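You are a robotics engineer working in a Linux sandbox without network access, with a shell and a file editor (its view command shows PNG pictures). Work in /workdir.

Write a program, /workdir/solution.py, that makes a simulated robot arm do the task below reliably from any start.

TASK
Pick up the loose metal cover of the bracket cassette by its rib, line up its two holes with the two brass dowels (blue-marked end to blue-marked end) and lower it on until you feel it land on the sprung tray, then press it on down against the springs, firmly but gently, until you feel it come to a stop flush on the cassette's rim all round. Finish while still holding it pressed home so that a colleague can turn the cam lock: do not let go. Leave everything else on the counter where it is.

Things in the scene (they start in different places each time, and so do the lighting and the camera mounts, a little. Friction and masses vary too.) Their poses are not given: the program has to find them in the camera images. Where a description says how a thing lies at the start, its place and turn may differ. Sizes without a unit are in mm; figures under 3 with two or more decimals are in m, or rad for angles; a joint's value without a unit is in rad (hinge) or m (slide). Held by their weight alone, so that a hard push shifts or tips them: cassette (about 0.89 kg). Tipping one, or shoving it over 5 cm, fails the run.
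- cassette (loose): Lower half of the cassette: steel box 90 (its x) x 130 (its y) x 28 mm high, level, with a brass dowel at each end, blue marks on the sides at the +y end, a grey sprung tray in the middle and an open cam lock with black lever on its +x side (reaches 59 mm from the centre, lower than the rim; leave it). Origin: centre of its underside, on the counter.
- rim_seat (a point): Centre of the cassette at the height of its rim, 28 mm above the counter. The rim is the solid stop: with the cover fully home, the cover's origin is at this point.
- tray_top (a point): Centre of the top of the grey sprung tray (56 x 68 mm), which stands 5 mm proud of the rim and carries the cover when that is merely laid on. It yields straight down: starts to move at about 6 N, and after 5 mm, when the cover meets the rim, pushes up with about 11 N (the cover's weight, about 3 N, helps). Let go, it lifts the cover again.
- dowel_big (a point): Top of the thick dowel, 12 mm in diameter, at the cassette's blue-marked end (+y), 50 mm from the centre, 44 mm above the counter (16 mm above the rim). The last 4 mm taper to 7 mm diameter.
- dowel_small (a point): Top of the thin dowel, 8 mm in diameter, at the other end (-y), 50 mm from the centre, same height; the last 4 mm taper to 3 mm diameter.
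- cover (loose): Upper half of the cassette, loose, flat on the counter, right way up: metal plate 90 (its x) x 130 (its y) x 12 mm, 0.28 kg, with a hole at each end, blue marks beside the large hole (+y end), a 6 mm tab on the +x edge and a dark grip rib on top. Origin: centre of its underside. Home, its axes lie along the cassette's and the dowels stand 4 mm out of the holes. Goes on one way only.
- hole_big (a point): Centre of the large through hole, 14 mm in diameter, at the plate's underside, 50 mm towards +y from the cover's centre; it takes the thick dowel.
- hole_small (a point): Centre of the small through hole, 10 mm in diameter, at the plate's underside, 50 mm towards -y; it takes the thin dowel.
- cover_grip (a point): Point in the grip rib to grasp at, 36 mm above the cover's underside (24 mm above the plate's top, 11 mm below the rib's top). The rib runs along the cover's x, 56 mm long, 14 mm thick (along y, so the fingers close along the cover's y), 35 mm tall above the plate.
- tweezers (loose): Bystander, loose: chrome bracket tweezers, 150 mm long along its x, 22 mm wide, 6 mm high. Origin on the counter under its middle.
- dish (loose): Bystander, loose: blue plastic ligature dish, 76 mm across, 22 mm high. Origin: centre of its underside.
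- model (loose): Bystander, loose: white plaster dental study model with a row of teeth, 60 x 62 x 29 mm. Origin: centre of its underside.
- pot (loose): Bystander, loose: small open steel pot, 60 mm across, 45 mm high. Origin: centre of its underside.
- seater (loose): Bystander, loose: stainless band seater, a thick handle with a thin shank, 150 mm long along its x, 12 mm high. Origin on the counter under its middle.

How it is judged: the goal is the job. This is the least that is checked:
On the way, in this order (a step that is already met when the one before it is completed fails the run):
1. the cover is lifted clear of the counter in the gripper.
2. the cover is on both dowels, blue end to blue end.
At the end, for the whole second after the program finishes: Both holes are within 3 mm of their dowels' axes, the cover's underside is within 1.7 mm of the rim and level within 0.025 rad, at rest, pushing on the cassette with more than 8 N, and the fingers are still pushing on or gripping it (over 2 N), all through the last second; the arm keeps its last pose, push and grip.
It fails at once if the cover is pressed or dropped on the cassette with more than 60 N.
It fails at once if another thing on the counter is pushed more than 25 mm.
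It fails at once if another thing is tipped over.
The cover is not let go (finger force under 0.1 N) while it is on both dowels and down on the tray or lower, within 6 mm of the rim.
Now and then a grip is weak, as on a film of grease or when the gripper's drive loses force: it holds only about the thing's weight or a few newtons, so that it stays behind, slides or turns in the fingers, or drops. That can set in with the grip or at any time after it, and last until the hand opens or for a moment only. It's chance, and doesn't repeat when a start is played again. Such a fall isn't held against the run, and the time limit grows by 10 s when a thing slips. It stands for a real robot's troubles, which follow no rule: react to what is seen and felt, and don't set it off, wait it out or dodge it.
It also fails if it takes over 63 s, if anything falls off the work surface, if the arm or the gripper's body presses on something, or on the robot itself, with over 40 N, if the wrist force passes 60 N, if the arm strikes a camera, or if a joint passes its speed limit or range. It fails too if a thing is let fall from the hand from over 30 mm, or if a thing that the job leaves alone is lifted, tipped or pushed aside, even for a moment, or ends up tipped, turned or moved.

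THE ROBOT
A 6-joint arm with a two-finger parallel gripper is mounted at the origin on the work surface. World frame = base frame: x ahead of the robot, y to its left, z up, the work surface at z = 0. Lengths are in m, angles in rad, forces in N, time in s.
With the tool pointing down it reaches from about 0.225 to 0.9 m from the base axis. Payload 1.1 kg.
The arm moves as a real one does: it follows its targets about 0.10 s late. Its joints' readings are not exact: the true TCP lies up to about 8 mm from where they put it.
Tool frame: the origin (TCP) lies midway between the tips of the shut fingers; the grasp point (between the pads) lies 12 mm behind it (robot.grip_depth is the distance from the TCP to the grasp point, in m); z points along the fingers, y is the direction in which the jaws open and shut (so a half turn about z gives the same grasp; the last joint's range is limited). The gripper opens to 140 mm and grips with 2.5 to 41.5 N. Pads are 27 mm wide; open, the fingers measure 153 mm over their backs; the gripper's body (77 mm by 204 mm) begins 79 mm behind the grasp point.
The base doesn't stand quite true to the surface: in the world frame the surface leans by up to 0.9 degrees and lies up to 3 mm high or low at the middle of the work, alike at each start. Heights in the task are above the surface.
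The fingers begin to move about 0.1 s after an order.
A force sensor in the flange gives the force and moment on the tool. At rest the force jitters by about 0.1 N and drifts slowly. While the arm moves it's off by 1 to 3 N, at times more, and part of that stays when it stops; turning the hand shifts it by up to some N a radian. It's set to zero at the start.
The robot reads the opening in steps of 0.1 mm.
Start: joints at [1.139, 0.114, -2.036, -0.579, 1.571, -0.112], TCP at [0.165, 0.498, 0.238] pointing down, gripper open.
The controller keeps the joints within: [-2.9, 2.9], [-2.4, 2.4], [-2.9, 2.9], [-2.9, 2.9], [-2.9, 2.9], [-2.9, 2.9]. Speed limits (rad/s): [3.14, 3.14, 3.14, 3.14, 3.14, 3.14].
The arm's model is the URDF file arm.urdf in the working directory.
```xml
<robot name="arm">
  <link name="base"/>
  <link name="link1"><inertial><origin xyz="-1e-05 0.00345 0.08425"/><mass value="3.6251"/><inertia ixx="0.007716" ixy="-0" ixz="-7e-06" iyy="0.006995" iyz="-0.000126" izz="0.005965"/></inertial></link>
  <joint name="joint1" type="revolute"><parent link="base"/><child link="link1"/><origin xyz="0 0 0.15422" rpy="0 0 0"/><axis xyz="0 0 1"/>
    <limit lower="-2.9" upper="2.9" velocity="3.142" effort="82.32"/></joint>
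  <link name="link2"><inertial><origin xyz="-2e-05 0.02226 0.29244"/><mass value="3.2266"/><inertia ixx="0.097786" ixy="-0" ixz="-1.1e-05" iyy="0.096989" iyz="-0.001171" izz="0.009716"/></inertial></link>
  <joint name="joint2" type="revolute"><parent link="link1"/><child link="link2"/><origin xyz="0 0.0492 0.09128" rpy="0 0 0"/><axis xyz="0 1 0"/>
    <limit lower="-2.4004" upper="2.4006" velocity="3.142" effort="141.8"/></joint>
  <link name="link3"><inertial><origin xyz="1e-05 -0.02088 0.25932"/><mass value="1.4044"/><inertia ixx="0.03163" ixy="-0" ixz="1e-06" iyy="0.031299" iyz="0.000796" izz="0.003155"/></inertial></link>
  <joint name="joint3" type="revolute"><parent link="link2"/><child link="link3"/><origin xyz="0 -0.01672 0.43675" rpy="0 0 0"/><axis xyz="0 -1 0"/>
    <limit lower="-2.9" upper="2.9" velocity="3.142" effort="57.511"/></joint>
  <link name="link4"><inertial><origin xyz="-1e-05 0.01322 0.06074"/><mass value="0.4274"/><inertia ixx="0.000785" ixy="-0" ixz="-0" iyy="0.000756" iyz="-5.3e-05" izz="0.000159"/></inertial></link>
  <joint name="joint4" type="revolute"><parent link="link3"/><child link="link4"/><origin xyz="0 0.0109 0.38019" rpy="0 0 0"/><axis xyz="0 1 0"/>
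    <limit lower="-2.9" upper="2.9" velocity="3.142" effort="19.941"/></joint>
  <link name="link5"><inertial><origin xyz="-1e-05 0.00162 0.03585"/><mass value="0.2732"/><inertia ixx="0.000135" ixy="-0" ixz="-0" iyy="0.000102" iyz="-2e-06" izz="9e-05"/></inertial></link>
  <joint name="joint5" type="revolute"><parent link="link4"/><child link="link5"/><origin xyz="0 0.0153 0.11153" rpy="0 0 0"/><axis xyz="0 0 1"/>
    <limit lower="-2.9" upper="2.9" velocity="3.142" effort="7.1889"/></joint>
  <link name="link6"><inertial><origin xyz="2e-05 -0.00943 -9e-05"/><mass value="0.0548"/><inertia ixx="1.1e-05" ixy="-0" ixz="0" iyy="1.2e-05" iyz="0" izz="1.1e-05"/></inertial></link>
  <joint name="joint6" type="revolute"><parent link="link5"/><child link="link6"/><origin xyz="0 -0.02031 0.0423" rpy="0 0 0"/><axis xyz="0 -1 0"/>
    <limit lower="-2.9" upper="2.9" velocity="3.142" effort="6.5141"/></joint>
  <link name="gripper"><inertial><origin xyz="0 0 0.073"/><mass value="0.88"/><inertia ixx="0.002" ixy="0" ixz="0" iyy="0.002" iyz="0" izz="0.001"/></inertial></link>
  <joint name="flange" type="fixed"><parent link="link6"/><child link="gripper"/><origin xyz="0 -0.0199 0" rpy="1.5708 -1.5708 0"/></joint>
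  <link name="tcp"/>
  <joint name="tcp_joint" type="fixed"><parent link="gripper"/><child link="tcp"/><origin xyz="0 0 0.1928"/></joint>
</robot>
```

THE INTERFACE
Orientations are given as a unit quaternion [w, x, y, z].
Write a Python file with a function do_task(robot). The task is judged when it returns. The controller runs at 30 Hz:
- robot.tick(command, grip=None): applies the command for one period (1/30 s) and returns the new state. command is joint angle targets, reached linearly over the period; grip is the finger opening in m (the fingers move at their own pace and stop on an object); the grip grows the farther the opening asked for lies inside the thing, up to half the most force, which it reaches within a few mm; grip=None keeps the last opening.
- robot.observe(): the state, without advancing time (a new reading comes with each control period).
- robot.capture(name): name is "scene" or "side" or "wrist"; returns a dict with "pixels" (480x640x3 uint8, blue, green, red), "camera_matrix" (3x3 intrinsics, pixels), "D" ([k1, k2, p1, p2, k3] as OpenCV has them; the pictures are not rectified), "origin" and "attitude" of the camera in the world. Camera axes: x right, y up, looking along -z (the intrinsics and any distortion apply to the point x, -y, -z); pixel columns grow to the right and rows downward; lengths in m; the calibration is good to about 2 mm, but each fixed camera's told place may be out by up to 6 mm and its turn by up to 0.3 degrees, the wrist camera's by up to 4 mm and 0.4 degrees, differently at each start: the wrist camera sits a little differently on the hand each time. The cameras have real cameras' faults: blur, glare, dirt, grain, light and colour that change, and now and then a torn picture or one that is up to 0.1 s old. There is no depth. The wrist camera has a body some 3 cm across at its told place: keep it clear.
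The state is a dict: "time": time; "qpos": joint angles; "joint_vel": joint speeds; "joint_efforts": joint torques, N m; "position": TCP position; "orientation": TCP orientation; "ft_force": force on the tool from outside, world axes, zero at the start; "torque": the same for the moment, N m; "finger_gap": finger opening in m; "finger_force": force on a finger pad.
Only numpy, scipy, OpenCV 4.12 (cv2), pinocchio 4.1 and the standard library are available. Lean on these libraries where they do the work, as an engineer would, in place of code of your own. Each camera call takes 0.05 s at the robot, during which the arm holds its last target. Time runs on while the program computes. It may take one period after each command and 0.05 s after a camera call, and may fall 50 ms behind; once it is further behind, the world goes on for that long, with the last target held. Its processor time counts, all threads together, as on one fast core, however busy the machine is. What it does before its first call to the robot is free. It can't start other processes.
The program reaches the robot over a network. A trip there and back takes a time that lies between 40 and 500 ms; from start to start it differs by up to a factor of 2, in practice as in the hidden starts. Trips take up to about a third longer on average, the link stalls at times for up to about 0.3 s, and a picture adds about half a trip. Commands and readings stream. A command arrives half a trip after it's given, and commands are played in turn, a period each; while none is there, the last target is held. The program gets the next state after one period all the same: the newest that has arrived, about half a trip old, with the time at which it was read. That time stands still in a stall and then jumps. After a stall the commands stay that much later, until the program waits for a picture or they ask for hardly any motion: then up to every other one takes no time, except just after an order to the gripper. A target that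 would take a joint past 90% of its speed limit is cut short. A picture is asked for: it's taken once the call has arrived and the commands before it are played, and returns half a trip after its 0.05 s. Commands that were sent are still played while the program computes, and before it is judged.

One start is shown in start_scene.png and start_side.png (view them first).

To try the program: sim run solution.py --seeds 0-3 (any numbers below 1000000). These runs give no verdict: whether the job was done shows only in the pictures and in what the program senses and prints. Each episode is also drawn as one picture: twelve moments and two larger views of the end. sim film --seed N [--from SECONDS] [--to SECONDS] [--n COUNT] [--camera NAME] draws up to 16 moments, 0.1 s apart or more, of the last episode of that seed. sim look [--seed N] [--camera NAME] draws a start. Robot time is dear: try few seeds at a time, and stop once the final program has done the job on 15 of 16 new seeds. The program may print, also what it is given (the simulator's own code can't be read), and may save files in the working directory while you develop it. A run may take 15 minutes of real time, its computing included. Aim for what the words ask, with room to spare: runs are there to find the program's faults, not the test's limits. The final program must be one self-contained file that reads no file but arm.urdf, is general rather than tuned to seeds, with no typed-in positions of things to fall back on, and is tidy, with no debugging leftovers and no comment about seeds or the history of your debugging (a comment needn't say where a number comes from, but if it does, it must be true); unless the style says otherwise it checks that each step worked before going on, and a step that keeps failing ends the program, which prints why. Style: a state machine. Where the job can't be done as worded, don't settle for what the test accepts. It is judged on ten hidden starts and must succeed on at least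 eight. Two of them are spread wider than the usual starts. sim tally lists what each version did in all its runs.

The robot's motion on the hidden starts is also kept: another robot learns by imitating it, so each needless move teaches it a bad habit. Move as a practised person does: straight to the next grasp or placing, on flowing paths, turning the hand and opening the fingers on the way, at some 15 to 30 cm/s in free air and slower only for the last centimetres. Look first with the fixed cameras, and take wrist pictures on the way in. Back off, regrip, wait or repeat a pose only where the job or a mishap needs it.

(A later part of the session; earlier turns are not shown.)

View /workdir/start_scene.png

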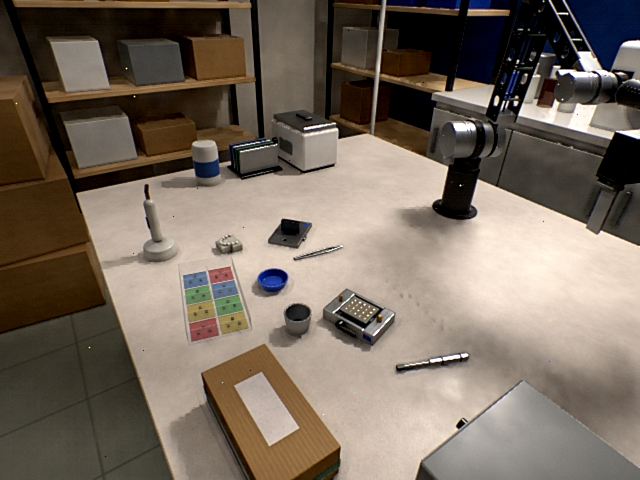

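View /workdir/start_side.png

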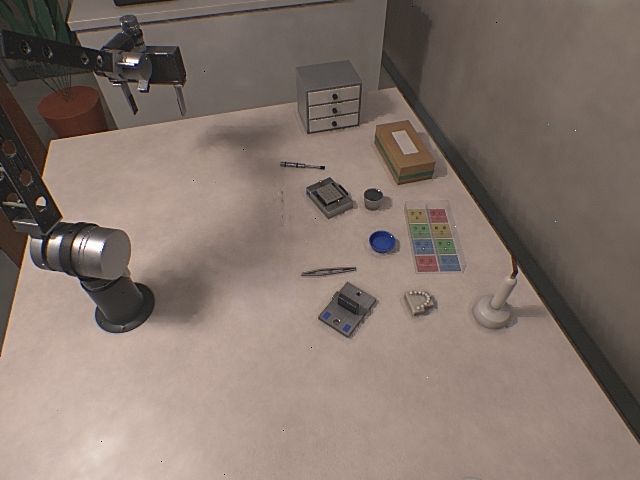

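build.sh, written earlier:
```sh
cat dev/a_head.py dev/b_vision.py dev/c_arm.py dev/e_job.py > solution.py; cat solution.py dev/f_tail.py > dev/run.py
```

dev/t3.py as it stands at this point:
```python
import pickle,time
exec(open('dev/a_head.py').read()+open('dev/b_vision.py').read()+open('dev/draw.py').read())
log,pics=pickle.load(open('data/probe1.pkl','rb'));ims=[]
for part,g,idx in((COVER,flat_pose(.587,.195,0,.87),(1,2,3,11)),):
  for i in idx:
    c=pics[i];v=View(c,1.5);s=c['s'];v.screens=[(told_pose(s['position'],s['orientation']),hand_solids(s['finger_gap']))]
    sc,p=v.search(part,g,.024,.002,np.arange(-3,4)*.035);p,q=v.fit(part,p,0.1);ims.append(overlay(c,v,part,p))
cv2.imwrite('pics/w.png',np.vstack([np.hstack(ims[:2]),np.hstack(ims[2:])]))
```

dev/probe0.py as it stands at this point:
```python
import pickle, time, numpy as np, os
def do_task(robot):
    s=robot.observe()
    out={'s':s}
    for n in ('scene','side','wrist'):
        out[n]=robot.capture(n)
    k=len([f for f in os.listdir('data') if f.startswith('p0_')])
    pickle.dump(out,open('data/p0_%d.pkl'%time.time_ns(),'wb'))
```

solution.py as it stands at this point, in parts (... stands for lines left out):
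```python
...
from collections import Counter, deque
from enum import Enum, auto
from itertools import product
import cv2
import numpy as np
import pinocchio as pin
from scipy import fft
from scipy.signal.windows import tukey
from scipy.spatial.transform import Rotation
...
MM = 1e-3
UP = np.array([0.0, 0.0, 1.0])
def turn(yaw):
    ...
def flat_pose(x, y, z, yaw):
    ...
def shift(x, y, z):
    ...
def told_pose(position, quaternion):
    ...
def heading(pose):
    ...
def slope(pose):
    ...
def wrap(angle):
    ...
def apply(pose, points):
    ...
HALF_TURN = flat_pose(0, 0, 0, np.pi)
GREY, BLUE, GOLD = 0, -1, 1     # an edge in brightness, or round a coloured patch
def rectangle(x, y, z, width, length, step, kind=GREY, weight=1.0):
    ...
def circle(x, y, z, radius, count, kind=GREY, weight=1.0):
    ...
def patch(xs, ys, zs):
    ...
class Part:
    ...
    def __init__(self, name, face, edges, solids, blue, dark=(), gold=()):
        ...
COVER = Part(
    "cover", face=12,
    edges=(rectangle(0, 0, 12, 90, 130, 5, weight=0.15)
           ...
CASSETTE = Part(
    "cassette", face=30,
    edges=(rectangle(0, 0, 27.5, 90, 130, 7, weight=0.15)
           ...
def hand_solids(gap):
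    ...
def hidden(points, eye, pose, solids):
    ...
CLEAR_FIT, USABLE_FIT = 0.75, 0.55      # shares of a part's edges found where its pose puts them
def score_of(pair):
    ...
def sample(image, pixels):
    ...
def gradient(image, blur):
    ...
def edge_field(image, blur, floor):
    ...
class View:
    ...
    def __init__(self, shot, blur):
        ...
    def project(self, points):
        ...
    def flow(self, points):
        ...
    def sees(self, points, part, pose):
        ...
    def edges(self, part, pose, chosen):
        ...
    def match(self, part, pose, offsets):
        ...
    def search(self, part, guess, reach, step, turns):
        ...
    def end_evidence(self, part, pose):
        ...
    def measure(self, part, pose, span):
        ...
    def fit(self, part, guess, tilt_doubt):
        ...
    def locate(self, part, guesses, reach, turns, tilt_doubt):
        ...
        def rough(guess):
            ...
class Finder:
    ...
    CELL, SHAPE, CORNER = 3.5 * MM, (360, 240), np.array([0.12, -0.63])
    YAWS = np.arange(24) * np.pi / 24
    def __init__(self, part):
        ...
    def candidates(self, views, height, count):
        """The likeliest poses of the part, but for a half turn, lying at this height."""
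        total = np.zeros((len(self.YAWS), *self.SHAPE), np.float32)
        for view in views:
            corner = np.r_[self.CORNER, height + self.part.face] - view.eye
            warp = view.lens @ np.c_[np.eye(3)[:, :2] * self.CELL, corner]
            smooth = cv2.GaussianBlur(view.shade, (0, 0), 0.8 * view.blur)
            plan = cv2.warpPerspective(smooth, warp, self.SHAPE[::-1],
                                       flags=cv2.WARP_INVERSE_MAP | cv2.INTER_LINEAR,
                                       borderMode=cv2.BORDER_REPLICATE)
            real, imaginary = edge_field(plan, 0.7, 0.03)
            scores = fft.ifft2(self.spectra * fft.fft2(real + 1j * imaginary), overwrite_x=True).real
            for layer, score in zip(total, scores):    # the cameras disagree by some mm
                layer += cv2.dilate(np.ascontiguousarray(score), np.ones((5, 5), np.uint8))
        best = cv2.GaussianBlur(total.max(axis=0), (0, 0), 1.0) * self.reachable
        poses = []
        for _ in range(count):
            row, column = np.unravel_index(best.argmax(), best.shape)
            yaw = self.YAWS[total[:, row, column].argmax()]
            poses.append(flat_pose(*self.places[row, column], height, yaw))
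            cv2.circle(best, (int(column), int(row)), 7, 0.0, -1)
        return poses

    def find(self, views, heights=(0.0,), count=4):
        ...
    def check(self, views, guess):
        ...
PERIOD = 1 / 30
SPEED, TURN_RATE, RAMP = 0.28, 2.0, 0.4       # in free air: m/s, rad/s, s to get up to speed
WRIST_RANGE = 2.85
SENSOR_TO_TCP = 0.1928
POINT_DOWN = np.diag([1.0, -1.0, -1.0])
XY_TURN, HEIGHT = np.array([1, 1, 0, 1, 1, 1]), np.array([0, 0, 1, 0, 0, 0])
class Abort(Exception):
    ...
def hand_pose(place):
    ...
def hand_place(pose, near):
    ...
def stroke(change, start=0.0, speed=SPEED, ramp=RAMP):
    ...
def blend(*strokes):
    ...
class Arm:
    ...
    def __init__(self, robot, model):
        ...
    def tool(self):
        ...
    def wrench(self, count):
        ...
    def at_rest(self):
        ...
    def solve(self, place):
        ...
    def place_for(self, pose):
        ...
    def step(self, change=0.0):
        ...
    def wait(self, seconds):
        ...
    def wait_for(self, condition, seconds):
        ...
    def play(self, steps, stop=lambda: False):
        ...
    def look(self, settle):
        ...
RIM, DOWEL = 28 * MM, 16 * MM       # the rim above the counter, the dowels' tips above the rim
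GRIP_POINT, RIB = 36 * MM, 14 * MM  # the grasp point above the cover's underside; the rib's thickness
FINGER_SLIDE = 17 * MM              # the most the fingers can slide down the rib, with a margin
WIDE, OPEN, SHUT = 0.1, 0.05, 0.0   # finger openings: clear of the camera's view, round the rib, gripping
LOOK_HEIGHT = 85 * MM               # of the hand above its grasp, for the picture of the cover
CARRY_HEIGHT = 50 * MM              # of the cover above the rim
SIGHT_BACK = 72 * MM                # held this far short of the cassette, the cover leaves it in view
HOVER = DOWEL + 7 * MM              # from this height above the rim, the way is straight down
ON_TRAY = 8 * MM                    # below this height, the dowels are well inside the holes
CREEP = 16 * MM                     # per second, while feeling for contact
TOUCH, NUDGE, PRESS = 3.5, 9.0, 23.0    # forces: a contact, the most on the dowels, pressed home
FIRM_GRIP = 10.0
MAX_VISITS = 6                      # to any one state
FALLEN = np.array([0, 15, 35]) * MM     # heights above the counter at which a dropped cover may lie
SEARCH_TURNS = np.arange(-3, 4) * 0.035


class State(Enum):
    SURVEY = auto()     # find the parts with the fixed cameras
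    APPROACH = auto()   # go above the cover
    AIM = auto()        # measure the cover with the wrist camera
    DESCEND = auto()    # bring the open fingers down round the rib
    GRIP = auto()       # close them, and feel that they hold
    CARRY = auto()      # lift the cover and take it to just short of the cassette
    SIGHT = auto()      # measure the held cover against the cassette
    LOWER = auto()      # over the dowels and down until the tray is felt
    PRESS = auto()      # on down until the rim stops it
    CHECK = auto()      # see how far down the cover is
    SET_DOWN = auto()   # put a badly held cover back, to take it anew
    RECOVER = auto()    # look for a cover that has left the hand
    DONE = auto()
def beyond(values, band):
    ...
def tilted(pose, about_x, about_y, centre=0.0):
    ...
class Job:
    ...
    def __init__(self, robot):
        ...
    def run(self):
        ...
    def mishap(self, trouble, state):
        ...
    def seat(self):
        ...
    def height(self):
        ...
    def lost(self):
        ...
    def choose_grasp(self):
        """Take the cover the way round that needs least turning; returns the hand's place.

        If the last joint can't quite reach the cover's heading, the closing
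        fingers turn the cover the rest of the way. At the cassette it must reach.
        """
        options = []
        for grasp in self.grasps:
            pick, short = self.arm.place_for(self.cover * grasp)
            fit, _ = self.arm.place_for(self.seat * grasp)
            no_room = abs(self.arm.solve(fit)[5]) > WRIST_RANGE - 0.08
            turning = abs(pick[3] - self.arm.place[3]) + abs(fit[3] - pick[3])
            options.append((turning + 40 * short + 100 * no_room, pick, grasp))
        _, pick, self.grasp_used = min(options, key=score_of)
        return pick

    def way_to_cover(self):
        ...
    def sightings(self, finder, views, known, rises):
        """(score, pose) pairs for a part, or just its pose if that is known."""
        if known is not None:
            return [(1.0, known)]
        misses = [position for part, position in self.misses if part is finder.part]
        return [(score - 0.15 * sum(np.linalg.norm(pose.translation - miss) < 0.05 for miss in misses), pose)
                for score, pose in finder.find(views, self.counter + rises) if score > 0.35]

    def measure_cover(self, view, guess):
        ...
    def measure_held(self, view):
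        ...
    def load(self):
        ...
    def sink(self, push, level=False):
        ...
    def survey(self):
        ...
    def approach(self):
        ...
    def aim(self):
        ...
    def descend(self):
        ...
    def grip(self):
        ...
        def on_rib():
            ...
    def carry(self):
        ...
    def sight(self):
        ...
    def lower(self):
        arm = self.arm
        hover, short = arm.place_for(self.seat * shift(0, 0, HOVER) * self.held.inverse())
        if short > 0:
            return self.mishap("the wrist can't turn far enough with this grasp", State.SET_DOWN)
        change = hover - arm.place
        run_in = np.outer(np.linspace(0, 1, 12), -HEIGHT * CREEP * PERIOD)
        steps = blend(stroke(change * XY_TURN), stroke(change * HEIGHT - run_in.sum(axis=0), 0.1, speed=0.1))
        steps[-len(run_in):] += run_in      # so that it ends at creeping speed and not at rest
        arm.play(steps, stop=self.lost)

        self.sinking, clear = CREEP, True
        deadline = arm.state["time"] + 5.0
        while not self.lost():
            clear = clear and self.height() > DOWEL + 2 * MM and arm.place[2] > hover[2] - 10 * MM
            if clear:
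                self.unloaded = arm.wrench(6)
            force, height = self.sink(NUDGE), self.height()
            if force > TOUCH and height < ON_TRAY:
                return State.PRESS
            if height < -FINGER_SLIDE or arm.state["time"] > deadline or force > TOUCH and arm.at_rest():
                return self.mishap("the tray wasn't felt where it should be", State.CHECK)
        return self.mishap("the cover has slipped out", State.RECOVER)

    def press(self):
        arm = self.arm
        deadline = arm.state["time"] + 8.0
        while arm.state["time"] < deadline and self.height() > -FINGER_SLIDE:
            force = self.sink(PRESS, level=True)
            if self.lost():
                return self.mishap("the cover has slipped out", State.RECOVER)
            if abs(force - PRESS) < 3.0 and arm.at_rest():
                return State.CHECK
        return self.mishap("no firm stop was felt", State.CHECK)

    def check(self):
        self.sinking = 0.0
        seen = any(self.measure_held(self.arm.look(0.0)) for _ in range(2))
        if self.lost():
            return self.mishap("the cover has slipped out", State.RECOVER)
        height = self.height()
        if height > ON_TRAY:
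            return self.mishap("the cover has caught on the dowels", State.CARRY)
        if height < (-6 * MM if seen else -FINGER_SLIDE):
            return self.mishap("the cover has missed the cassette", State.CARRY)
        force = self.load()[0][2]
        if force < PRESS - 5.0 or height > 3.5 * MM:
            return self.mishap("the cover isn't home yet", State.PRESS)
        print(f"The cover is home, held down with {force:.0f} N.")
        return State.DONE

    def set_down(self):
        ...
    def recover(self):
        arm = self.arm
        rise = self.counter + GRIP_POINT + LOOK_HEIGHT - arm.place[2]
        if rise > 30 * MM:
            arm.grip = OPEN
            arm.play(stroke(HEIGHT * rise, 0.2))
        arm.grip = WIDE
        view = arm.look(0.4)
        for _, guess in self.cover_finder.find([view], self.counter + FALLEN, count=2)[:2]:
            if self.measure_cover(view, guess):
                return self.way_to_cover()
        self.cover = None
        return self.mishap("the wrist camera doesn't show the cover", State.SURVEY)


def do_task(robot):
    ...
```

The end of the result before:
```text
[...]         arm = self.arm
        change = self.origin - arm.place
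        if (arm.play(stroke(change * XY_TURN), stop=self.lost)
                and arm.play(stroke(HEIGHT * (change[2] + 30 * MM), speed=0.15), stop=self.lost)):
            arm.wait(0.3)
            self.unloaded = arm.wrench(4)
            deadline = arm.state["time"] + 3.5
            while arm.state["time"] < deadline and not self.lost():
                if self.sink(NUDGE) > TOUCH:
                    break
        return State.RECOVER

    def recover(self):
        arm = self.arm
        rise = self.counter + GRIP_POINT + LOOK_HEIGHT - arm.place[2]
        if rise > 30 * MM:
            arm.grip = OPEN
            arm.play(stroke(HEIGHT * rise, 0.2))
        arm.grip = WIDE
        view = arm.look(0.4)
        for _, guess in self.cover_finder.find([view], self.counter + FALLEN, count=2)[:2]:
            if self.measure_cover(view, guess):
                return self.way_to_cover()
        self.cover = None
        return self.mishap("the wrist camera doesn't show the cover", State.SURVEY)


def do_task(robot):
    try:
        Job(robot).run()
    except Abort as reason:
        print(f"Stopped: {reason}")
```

```bash
cd /workdir; export OMP_NUM_THREADS=1 OPENBLAS_NUM_THREADS=1; python - <<'E'
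def rep(a,b):
    global s
    assert s.count(a)==1,a
    s=s.replace(a,b)
s=open('dev/e_job.py').read()
rep("FIRM_GRIP = 10.0\n","FIRM_GRIP = 10.0                    # least force on a pad to lift with\nFLUSH = 28 * MM                     # a cover tipped on an edge of the rim bears further from its centre\n")
rep("FALLEN = np.array([0, 15, 35]) * MM     #","FALLEN = np.array([0, 15, 35]) * MM  #")
rep('''            no_room = abs(self.arm.solve(fit)[5]) > WRIST_RANGE - 0.08
            turning = abs(pick[3] - self.arm.place[3]) + abs(fit[3] - pick[3])
            options.append((turning + 40 * short + 100 * no_room, pick, grasp))
        _, pick, self.grasp_used = min(options, key=score_of)''','''            wrist = abs(self.arm.solve(fit)[5])
            turning = abs(pick[3] - self.arm.place[3]) + abs(fit[3] - pick[3])
            cost = turning + wrist + 40 * short + 100 * (wrist > WRIST_RANGE - 0.08)
            options.append((cost, pick, grasp))
        _, pick, self.grasp_used = min(options, key=lambda option: option[0])''')
rep('''"""Take the cover the way round that needs least turning; returns the hand's place.
''','''"""Choose which way round to take the cover; returns the hand's place for it.

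        Little turning is preferred, and the last joint near mid-range for the fit.''')
rep("arm.state[\"time\"] > deadline or force > TOUCH and arm.at_rest():","arm.state[\"time\"] > deadline or (force > TOUCH and arm.at_rest()):")
rep('''            if abs(force - PRESS) < 3.0 and arm.at_rest():
''','''            flush = np.linalg.norm(self.load()[1][:2]) < FLUSH * force
            if abs(force - PRESS) < 3.0 and flush and arm.at_rest():
''')
rep("no firm stop was felt","no firm, flush stop was felt")
rep("height > 3.5 * MM","height > 2.5 * MM")
rep("count=2)[:2]","count=3)[:2]")
rep('''        return [(score - 0.15 * sum(np.linalg.norm(pose.translation - miss) < 0.05 for miss in misses), pose)
                for score, pose in finder.find(views, self.counter + rises) if score > 0.35]''','''
        def doubts(pose):
            return sum(np.linalg.norm(pose.translation - miss) < 0.05 for miss in misses)

        return [(score - 0.15 * doubts(pose), pose)
                for score, pose in finder.find(views, self.counter + rises) if score > 0.35]''')
open('dev/e_job.py','w').write(s)
s=open('dev/b_vision.py').read()
i=s.index("            smooth = cv2.GaussianBlur(view.shade");j=s.index("            for layer, score")
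s=s[:i]+'''            smooth = cv2.GaussianBlur(view.shade, (0, 0), 0.8 * view.blur)
            plan = cv2.warpPerspective(smooth, warp, self.SHAPE[::-1], borderValue=np.nan,
                                       flags=cv2.WARP_INVERSE_MAP | cv2.INTER_LINEAR)
            real, imaginary = np.nan_to_num(edge_field(plan, 0.7, 0.03))    # none outside the picture
            scores = fft.ifft2(self.spectra * fft.fft2(real + 1j * imaginary), overwrite_x=True).real
'''+s[j:]
open('dev/b_vision.py','w').write(s)
E
sh dev/build.sh
(cat dev/run.py; cat <<'E'
WRIST_RANGE=2.62
_h=Job.measure_held;_c=Counter();_f=Finder.find;_l2=View.locate
def h2(self,v):
    _c['h']+=1
    return _h(self,v) and _c['h']>3
Job.measure_held=h2
def f2(self,views,*a,**k):
    if len(views)==1 and not _c['f']: _c['f']=1;return []
    return _f(self,views,*a,**k)
Finder.find=f2
def l3(self,part,*a):
    r=_l2(self,part,*a)
    if part is CASSETTE:
        _c['c']+=1
        if 3<_c['c']<=6: return 0.1,r[1]
    return r
View.locate=l3
E
) > dev/f_all.py; sim run dev/f_all.py --seeds 6
sed -i "s#data/p0_%d.pkl'%time.time_ns()#data/q_%d.pkl'%time.time_ns()#; s/,'wrist')/)/" dev/probe0.py; sim run dev/probe0.py --seeds 100-129 | grep -c ran
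cat > dev/t8.py <<'E'
import pickle,glob
exec(open('solution.py').read())
F=[Finder(COVER),Finder(CASSETTE)];ims=[]
for n in sorted(glob.glob('data/s*.pkl'))+sorted(glob.glob('data/q_*.pkl')):
    d=pickle.load(open(n,'rb'));V=[View(d[k],.8) for k in('scene','side')]
    A,B=[f.find(V) for f in F]
    P=sorted([(a+b,p,q,a,b) for (a,p),(b,q) in product(A,B) if np.linalg.norm(p.translation-q.translation)>.08],key=score_of,reverse=True)
    s,p,q,a,b=P[0];alt=[x for x in P if np.linalg.norm(x[1].translation-p.translation)>.02 or np.linalg.norm(x[2].translation-q.translation)>.02][0]
    print(n[-9:],f'{a:.2f} {b:.2f} margin {s-alt[0]:.2f}',p.translation[:2].round(2),q.translation[:2].round(2),round(heading(q),2))
    if 'q_' in n:
        im=cv2.undistort(d['side']['pixels'],V[1].matrix,d['side']['D'])
        for T,z in((p,.012),(q,.028)):
            c=V[1].project(apply(T,np.array([[-.045,-.065,z],[.045,-.065,z],[.045,.065,z],[-.045,.065,z]])))
            cv2.polylines(im,[c.round().astype('i4')],True,(0,255,0));cv2.line(im,*[tuple(x) for x in c[2:].round().astype(int)],(0,0,255),1)
        ims.append(cv2.resize(im[110:400,220:460],None,fx=1.3,fy=1.3))
cv2.imwrite('pics/w.png',np.vstack([np.hstack(ims[i*6:i*6+6]) for i in range(5)]))
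E
python dev/t8.py
```

View /workdir/pics/w.png

```text
seed 6: ran (29.63 s, 0.7 s of it while the program computed)
  peaks (forces smoothed over 0.04 s; joint_speed as a share of its limit): {'wrist_N': 23.04, 'joint_speed': 0.51}
  printed:
    0.00 survey [555.8 302.2   0. ] [0. 0.] -2.840 | [ 631. -132.    0.] [ 0. -0.] -0.131
       cover q=0.93 ev=0.69 [557.8 306.5  10.9] [ 4. -3.] -2.837
    4.60 grip q6=-2.62 flip=False ff=20.7
       cover q=0.93 ev=0.45 [565.2 -79.4  89.4] [ 3. 27.] -0.129
       cassette q=0.94 ev=0.09 [ 630.5 -134.4    6.1] [ 5. -6.] -0.123
       cover q=0.92 ev=0.44 [565.4 -79.8  88.5] [ 2. 28.] -0.130
       cassette q=0.91 ev=0.10 [ 630.5 -134.5    5.8] [ 5. -6.] -0.122
       cover q=0.93 ev=0.47 [565.5 -80.3  88.6] [ 2. 27.] -0.131
       cassette q=0.94 ev=0.07 [ 630.5 -134.4    6.1] [ 6. -4.] -0.121
    8.1 s: the cover can't be made out in the hand; next SET_DOWN
    8.11 sight held [ 0.3 -2.2 -0.3] [-2. 27.] -0.000 ff=20.7
    15.5 s: the wrist camera doesn't show the cover; next SURVEY
    15.50 survey [564.5 305.4  10.9] [ 0. -0.] 3.011 | [ 631.  -132.    10.9] [ 0. -0.] -0.131
       cover q=0.97 ev=0.55 [563.  311.3  10.6] [ 14. -23.] 3.034
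    18.77 grip q6=-2.62 flip=False ff=20.7
       cover q=0.92 ev=0.44 [565.6 -78.9  89.1] [2. 9.] -0.123
       cassette q=0.92 ev=0.10 [ 630.5 -134.4    6.1] [ 6. -6.] -0.123
       cover q=0.91 ev=0.44 [565.9 -79.3  88.6] [2. 9.] -0.127
       cassette q=0.94 ev=0.10 [ 630.5 -134.3    6.3] [ 7. -5.] -0.123
       cover q=0.91 ev=0.45 [566.2 -80.1  88.7] [ 0. -9.] -0.130
       cassette q=0.94 ev=0.10 [ 630.5 -134.4    6.1] [ 7. -4.] -0.124
    22.3 s: the cassette isn't in front of the hand; next SURVEY
    22.31 sight held [ 0.9 -2.  -0.1] [ 1. -8.] 0.001 ff=20.7
    22.31 survey [563.  311.3  10.6] [ 14. -23.] 3.034 | [ 630.9 -130.3   10.9] [ 0. -0.] -0.131
       cover q=0.94 ev=0.45 [ 561.1 -114.9   88.6] [-0. -9.] -0.131
       cassette q=0.92 ev=0.13 [ 630.3 -134.8    5.8] [ 4. -5.] -0.120
    24.38 sight held [ 0.8 -2.  -0.3] [ 1. -9.] 0.001 ff=20.7
    26.81 lower rel [ 0.8 -0.   5.3] [-0. -3.] 0.000 F[-1.6  0.5  6.1] M[ 0.12 -0.03 -0.01] ff=20.7
    27.77 press rel [ 4.1 -0.4  0.1] [ -0. -19.] 0.002 F[-6.4  0.7 23.4] M[ 0.4  -0.13  0.03] ff=20.8
       cover q=0.92 ev=0.45 [ 633.9 -135.4   33.5] [8. 4.] -0.117
    The cover is home, held down with 24 N.
    28.19 check rel [ 3.8 -0.1 -0.3] [3. 9.] 0.003 F[-5.3  0.8 23.9] M[ 0.35 -0.01  0.01] ff=20.8
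    data/r_4993062088.pkl
seed 6 drawn, picture: /workdir/pics/film_41_6.png
1 run
30
Traceback (most recent call last):
  File "/workdir/dev/t8.py", line 8, in <module>
    s,p,q,a,b=P[0];alt=[x for x in P if np.linalg.norm(x[1].translation-p.translation)>.02 or np.linalg.norm(x[2].translation-q.translation)>.02][0]
                       ~~~~~~~~~~~~~~~~~~~~~~~~~~~~~~~~~~~~~~~~~~~~~~~~~~~~~~~~~~~~~~~~~~~~~~~~~~~~~~~~~~~~~~~~~~~~~~~~~~~~~~~~~~~~~~~~~~~~~~~~~~^^^
IndexError: list index out of range
```

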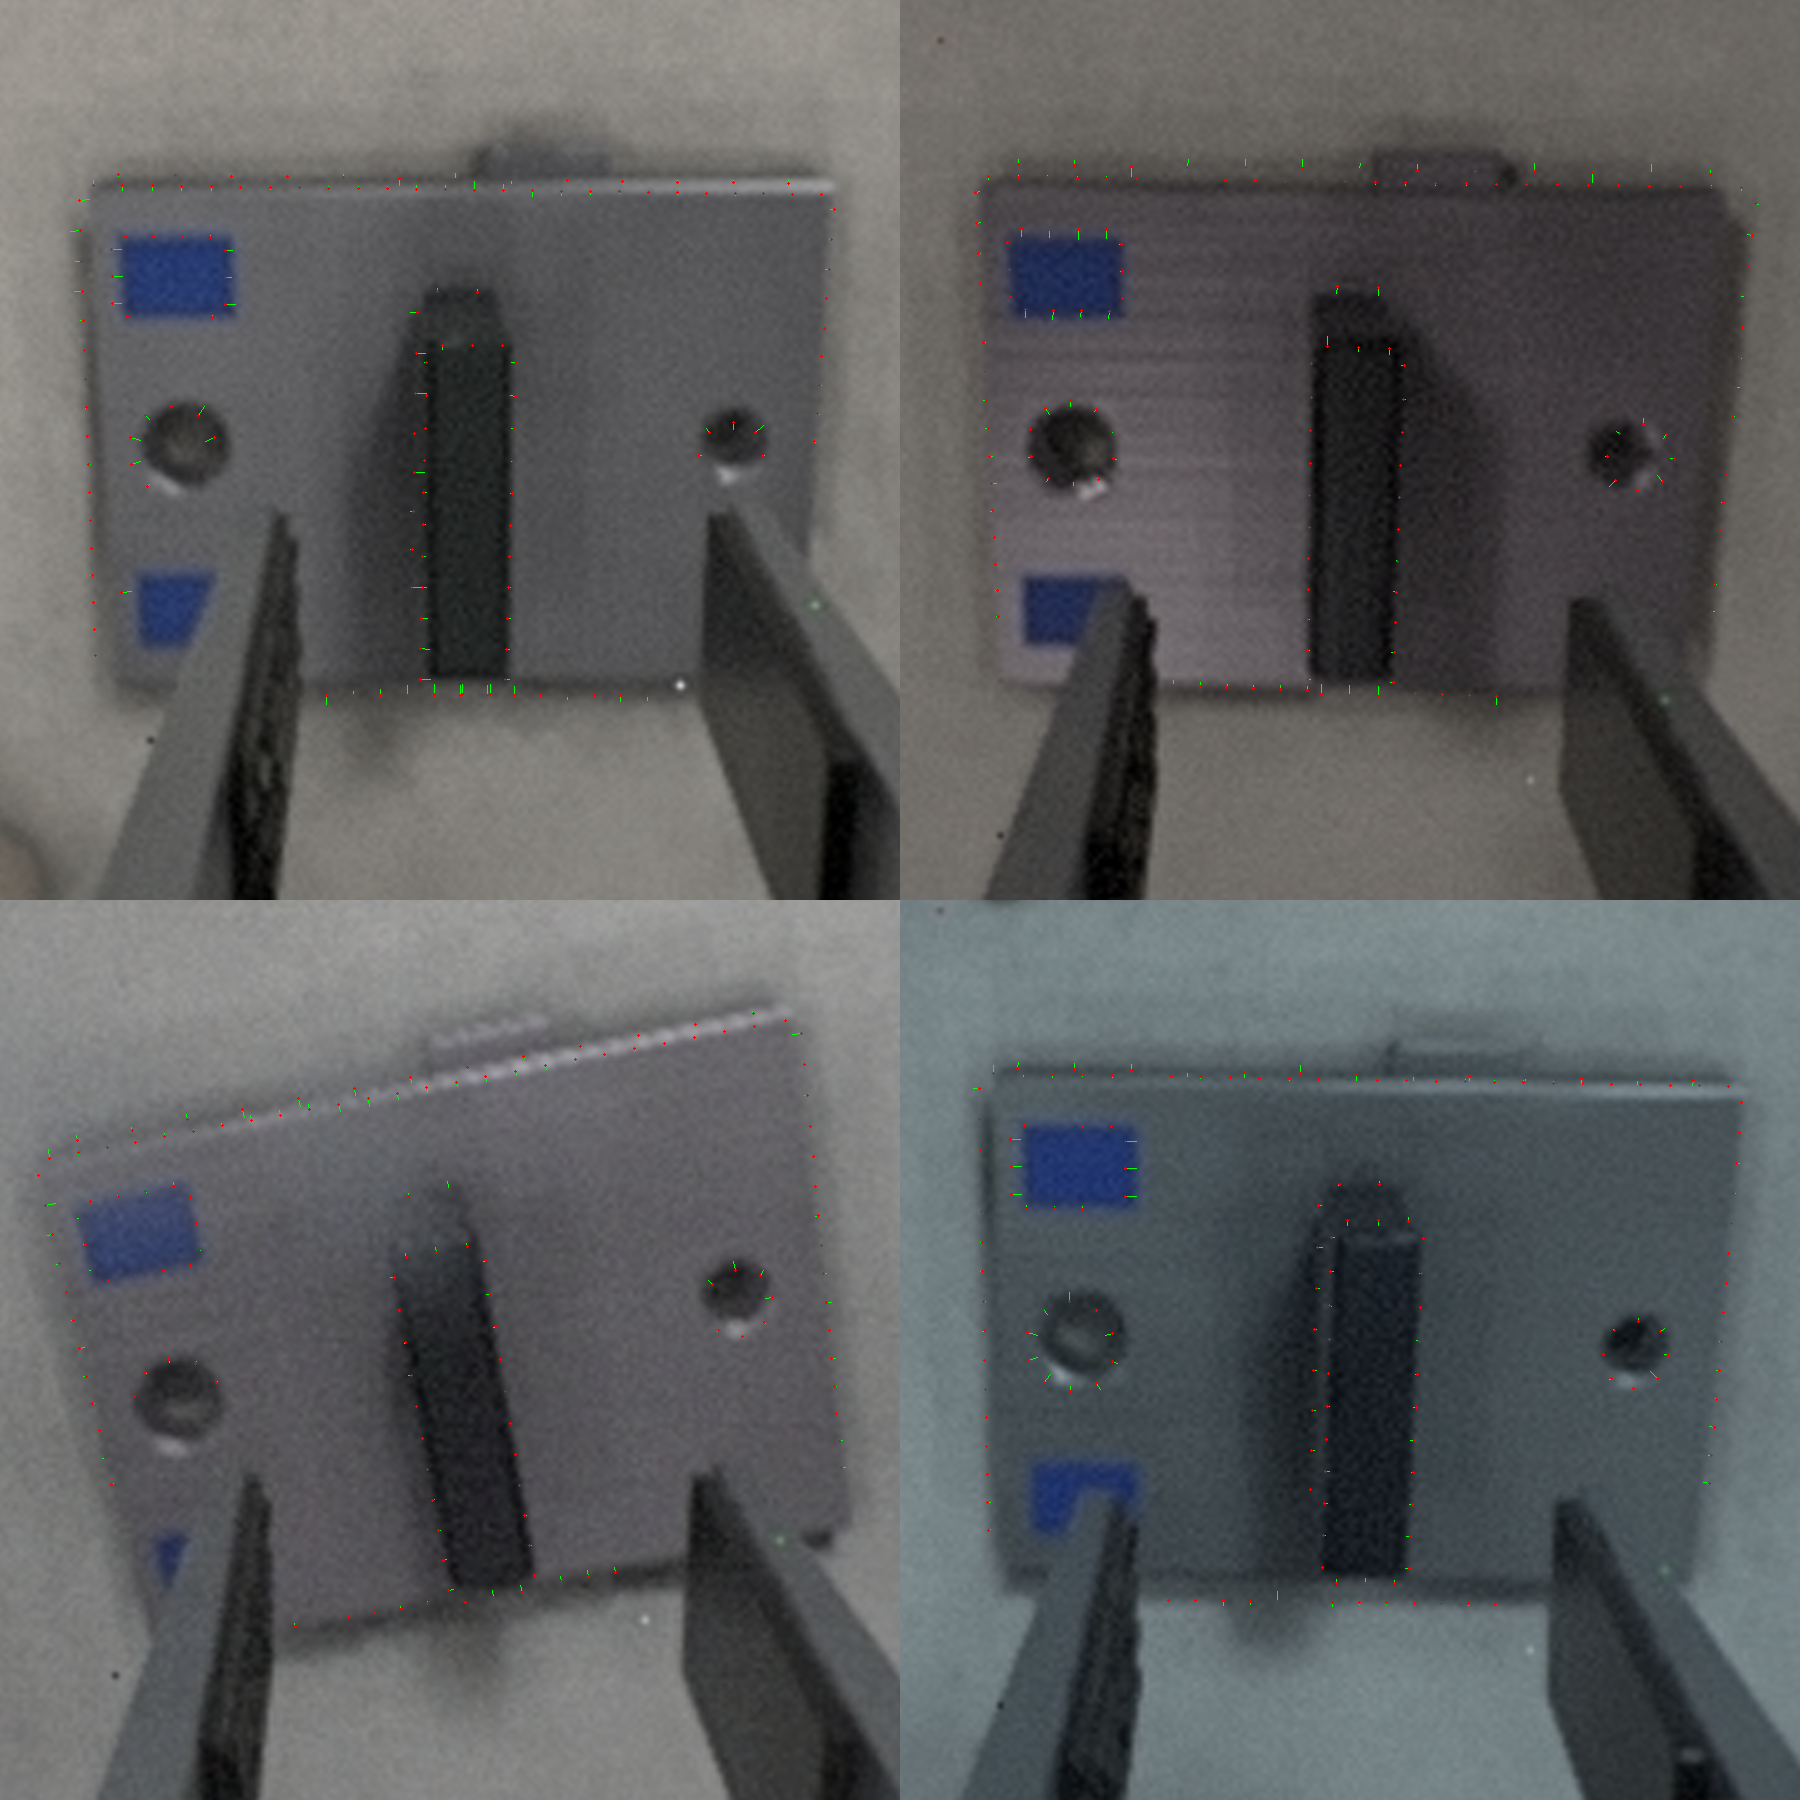

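```bash
cd /workdir; export OMP_NUM_THREADS=1 OPENBLAS_NUM_THREADS=1; python - <<'E'
import pickle,glob
exec(open('solution.py').read())
F=[Finder(COVER),Finder(CASSETTE)]
for n in('s0','s1','s17'):
    d=pickle.load(open(f'data/{n}.pkl','rb'));V=[View(d[k],.8) for k in('scene','side')]
    for f in F: print([p.translation[:2].round(3).tolist() for p in f.candidates(V,0,6)])
E
```

```text
[[0.624, -0.119], [0.592, 0.175], [0.586, 0.2], [0.61, 0.196], [0.628, -0.095], [0.6, 0.15]]
[[0.596, 0.186], [0.582, 0.207], [0.575, 0.172], [0.61, 0.164], [0.613, 0.203], [0.788, 0.154]]
[[0.589, 0.196], [0.512, -0.242], [0.498, -0.27], [0.526, -0.22], [0.572, 0.178], [0.533, -0.256]]
[[0.508, -0.248], [0.522, -0.227], [0.613, 0.175], [0.494, -0.27], [0.533, -0.256], [0.729, -0.021]]
[[0.6, 0.189], [0.596, 0.164], [0.572, -0.238], [0.586, -0.217], [0.866, 0.031], [0.606, 0.214]]
[[0.603, 0.178], [0.596, 0.154], [0.606, 0.203], [0.628, 0.175], [0.578, 0.182], [0.6, -0.256]]
```

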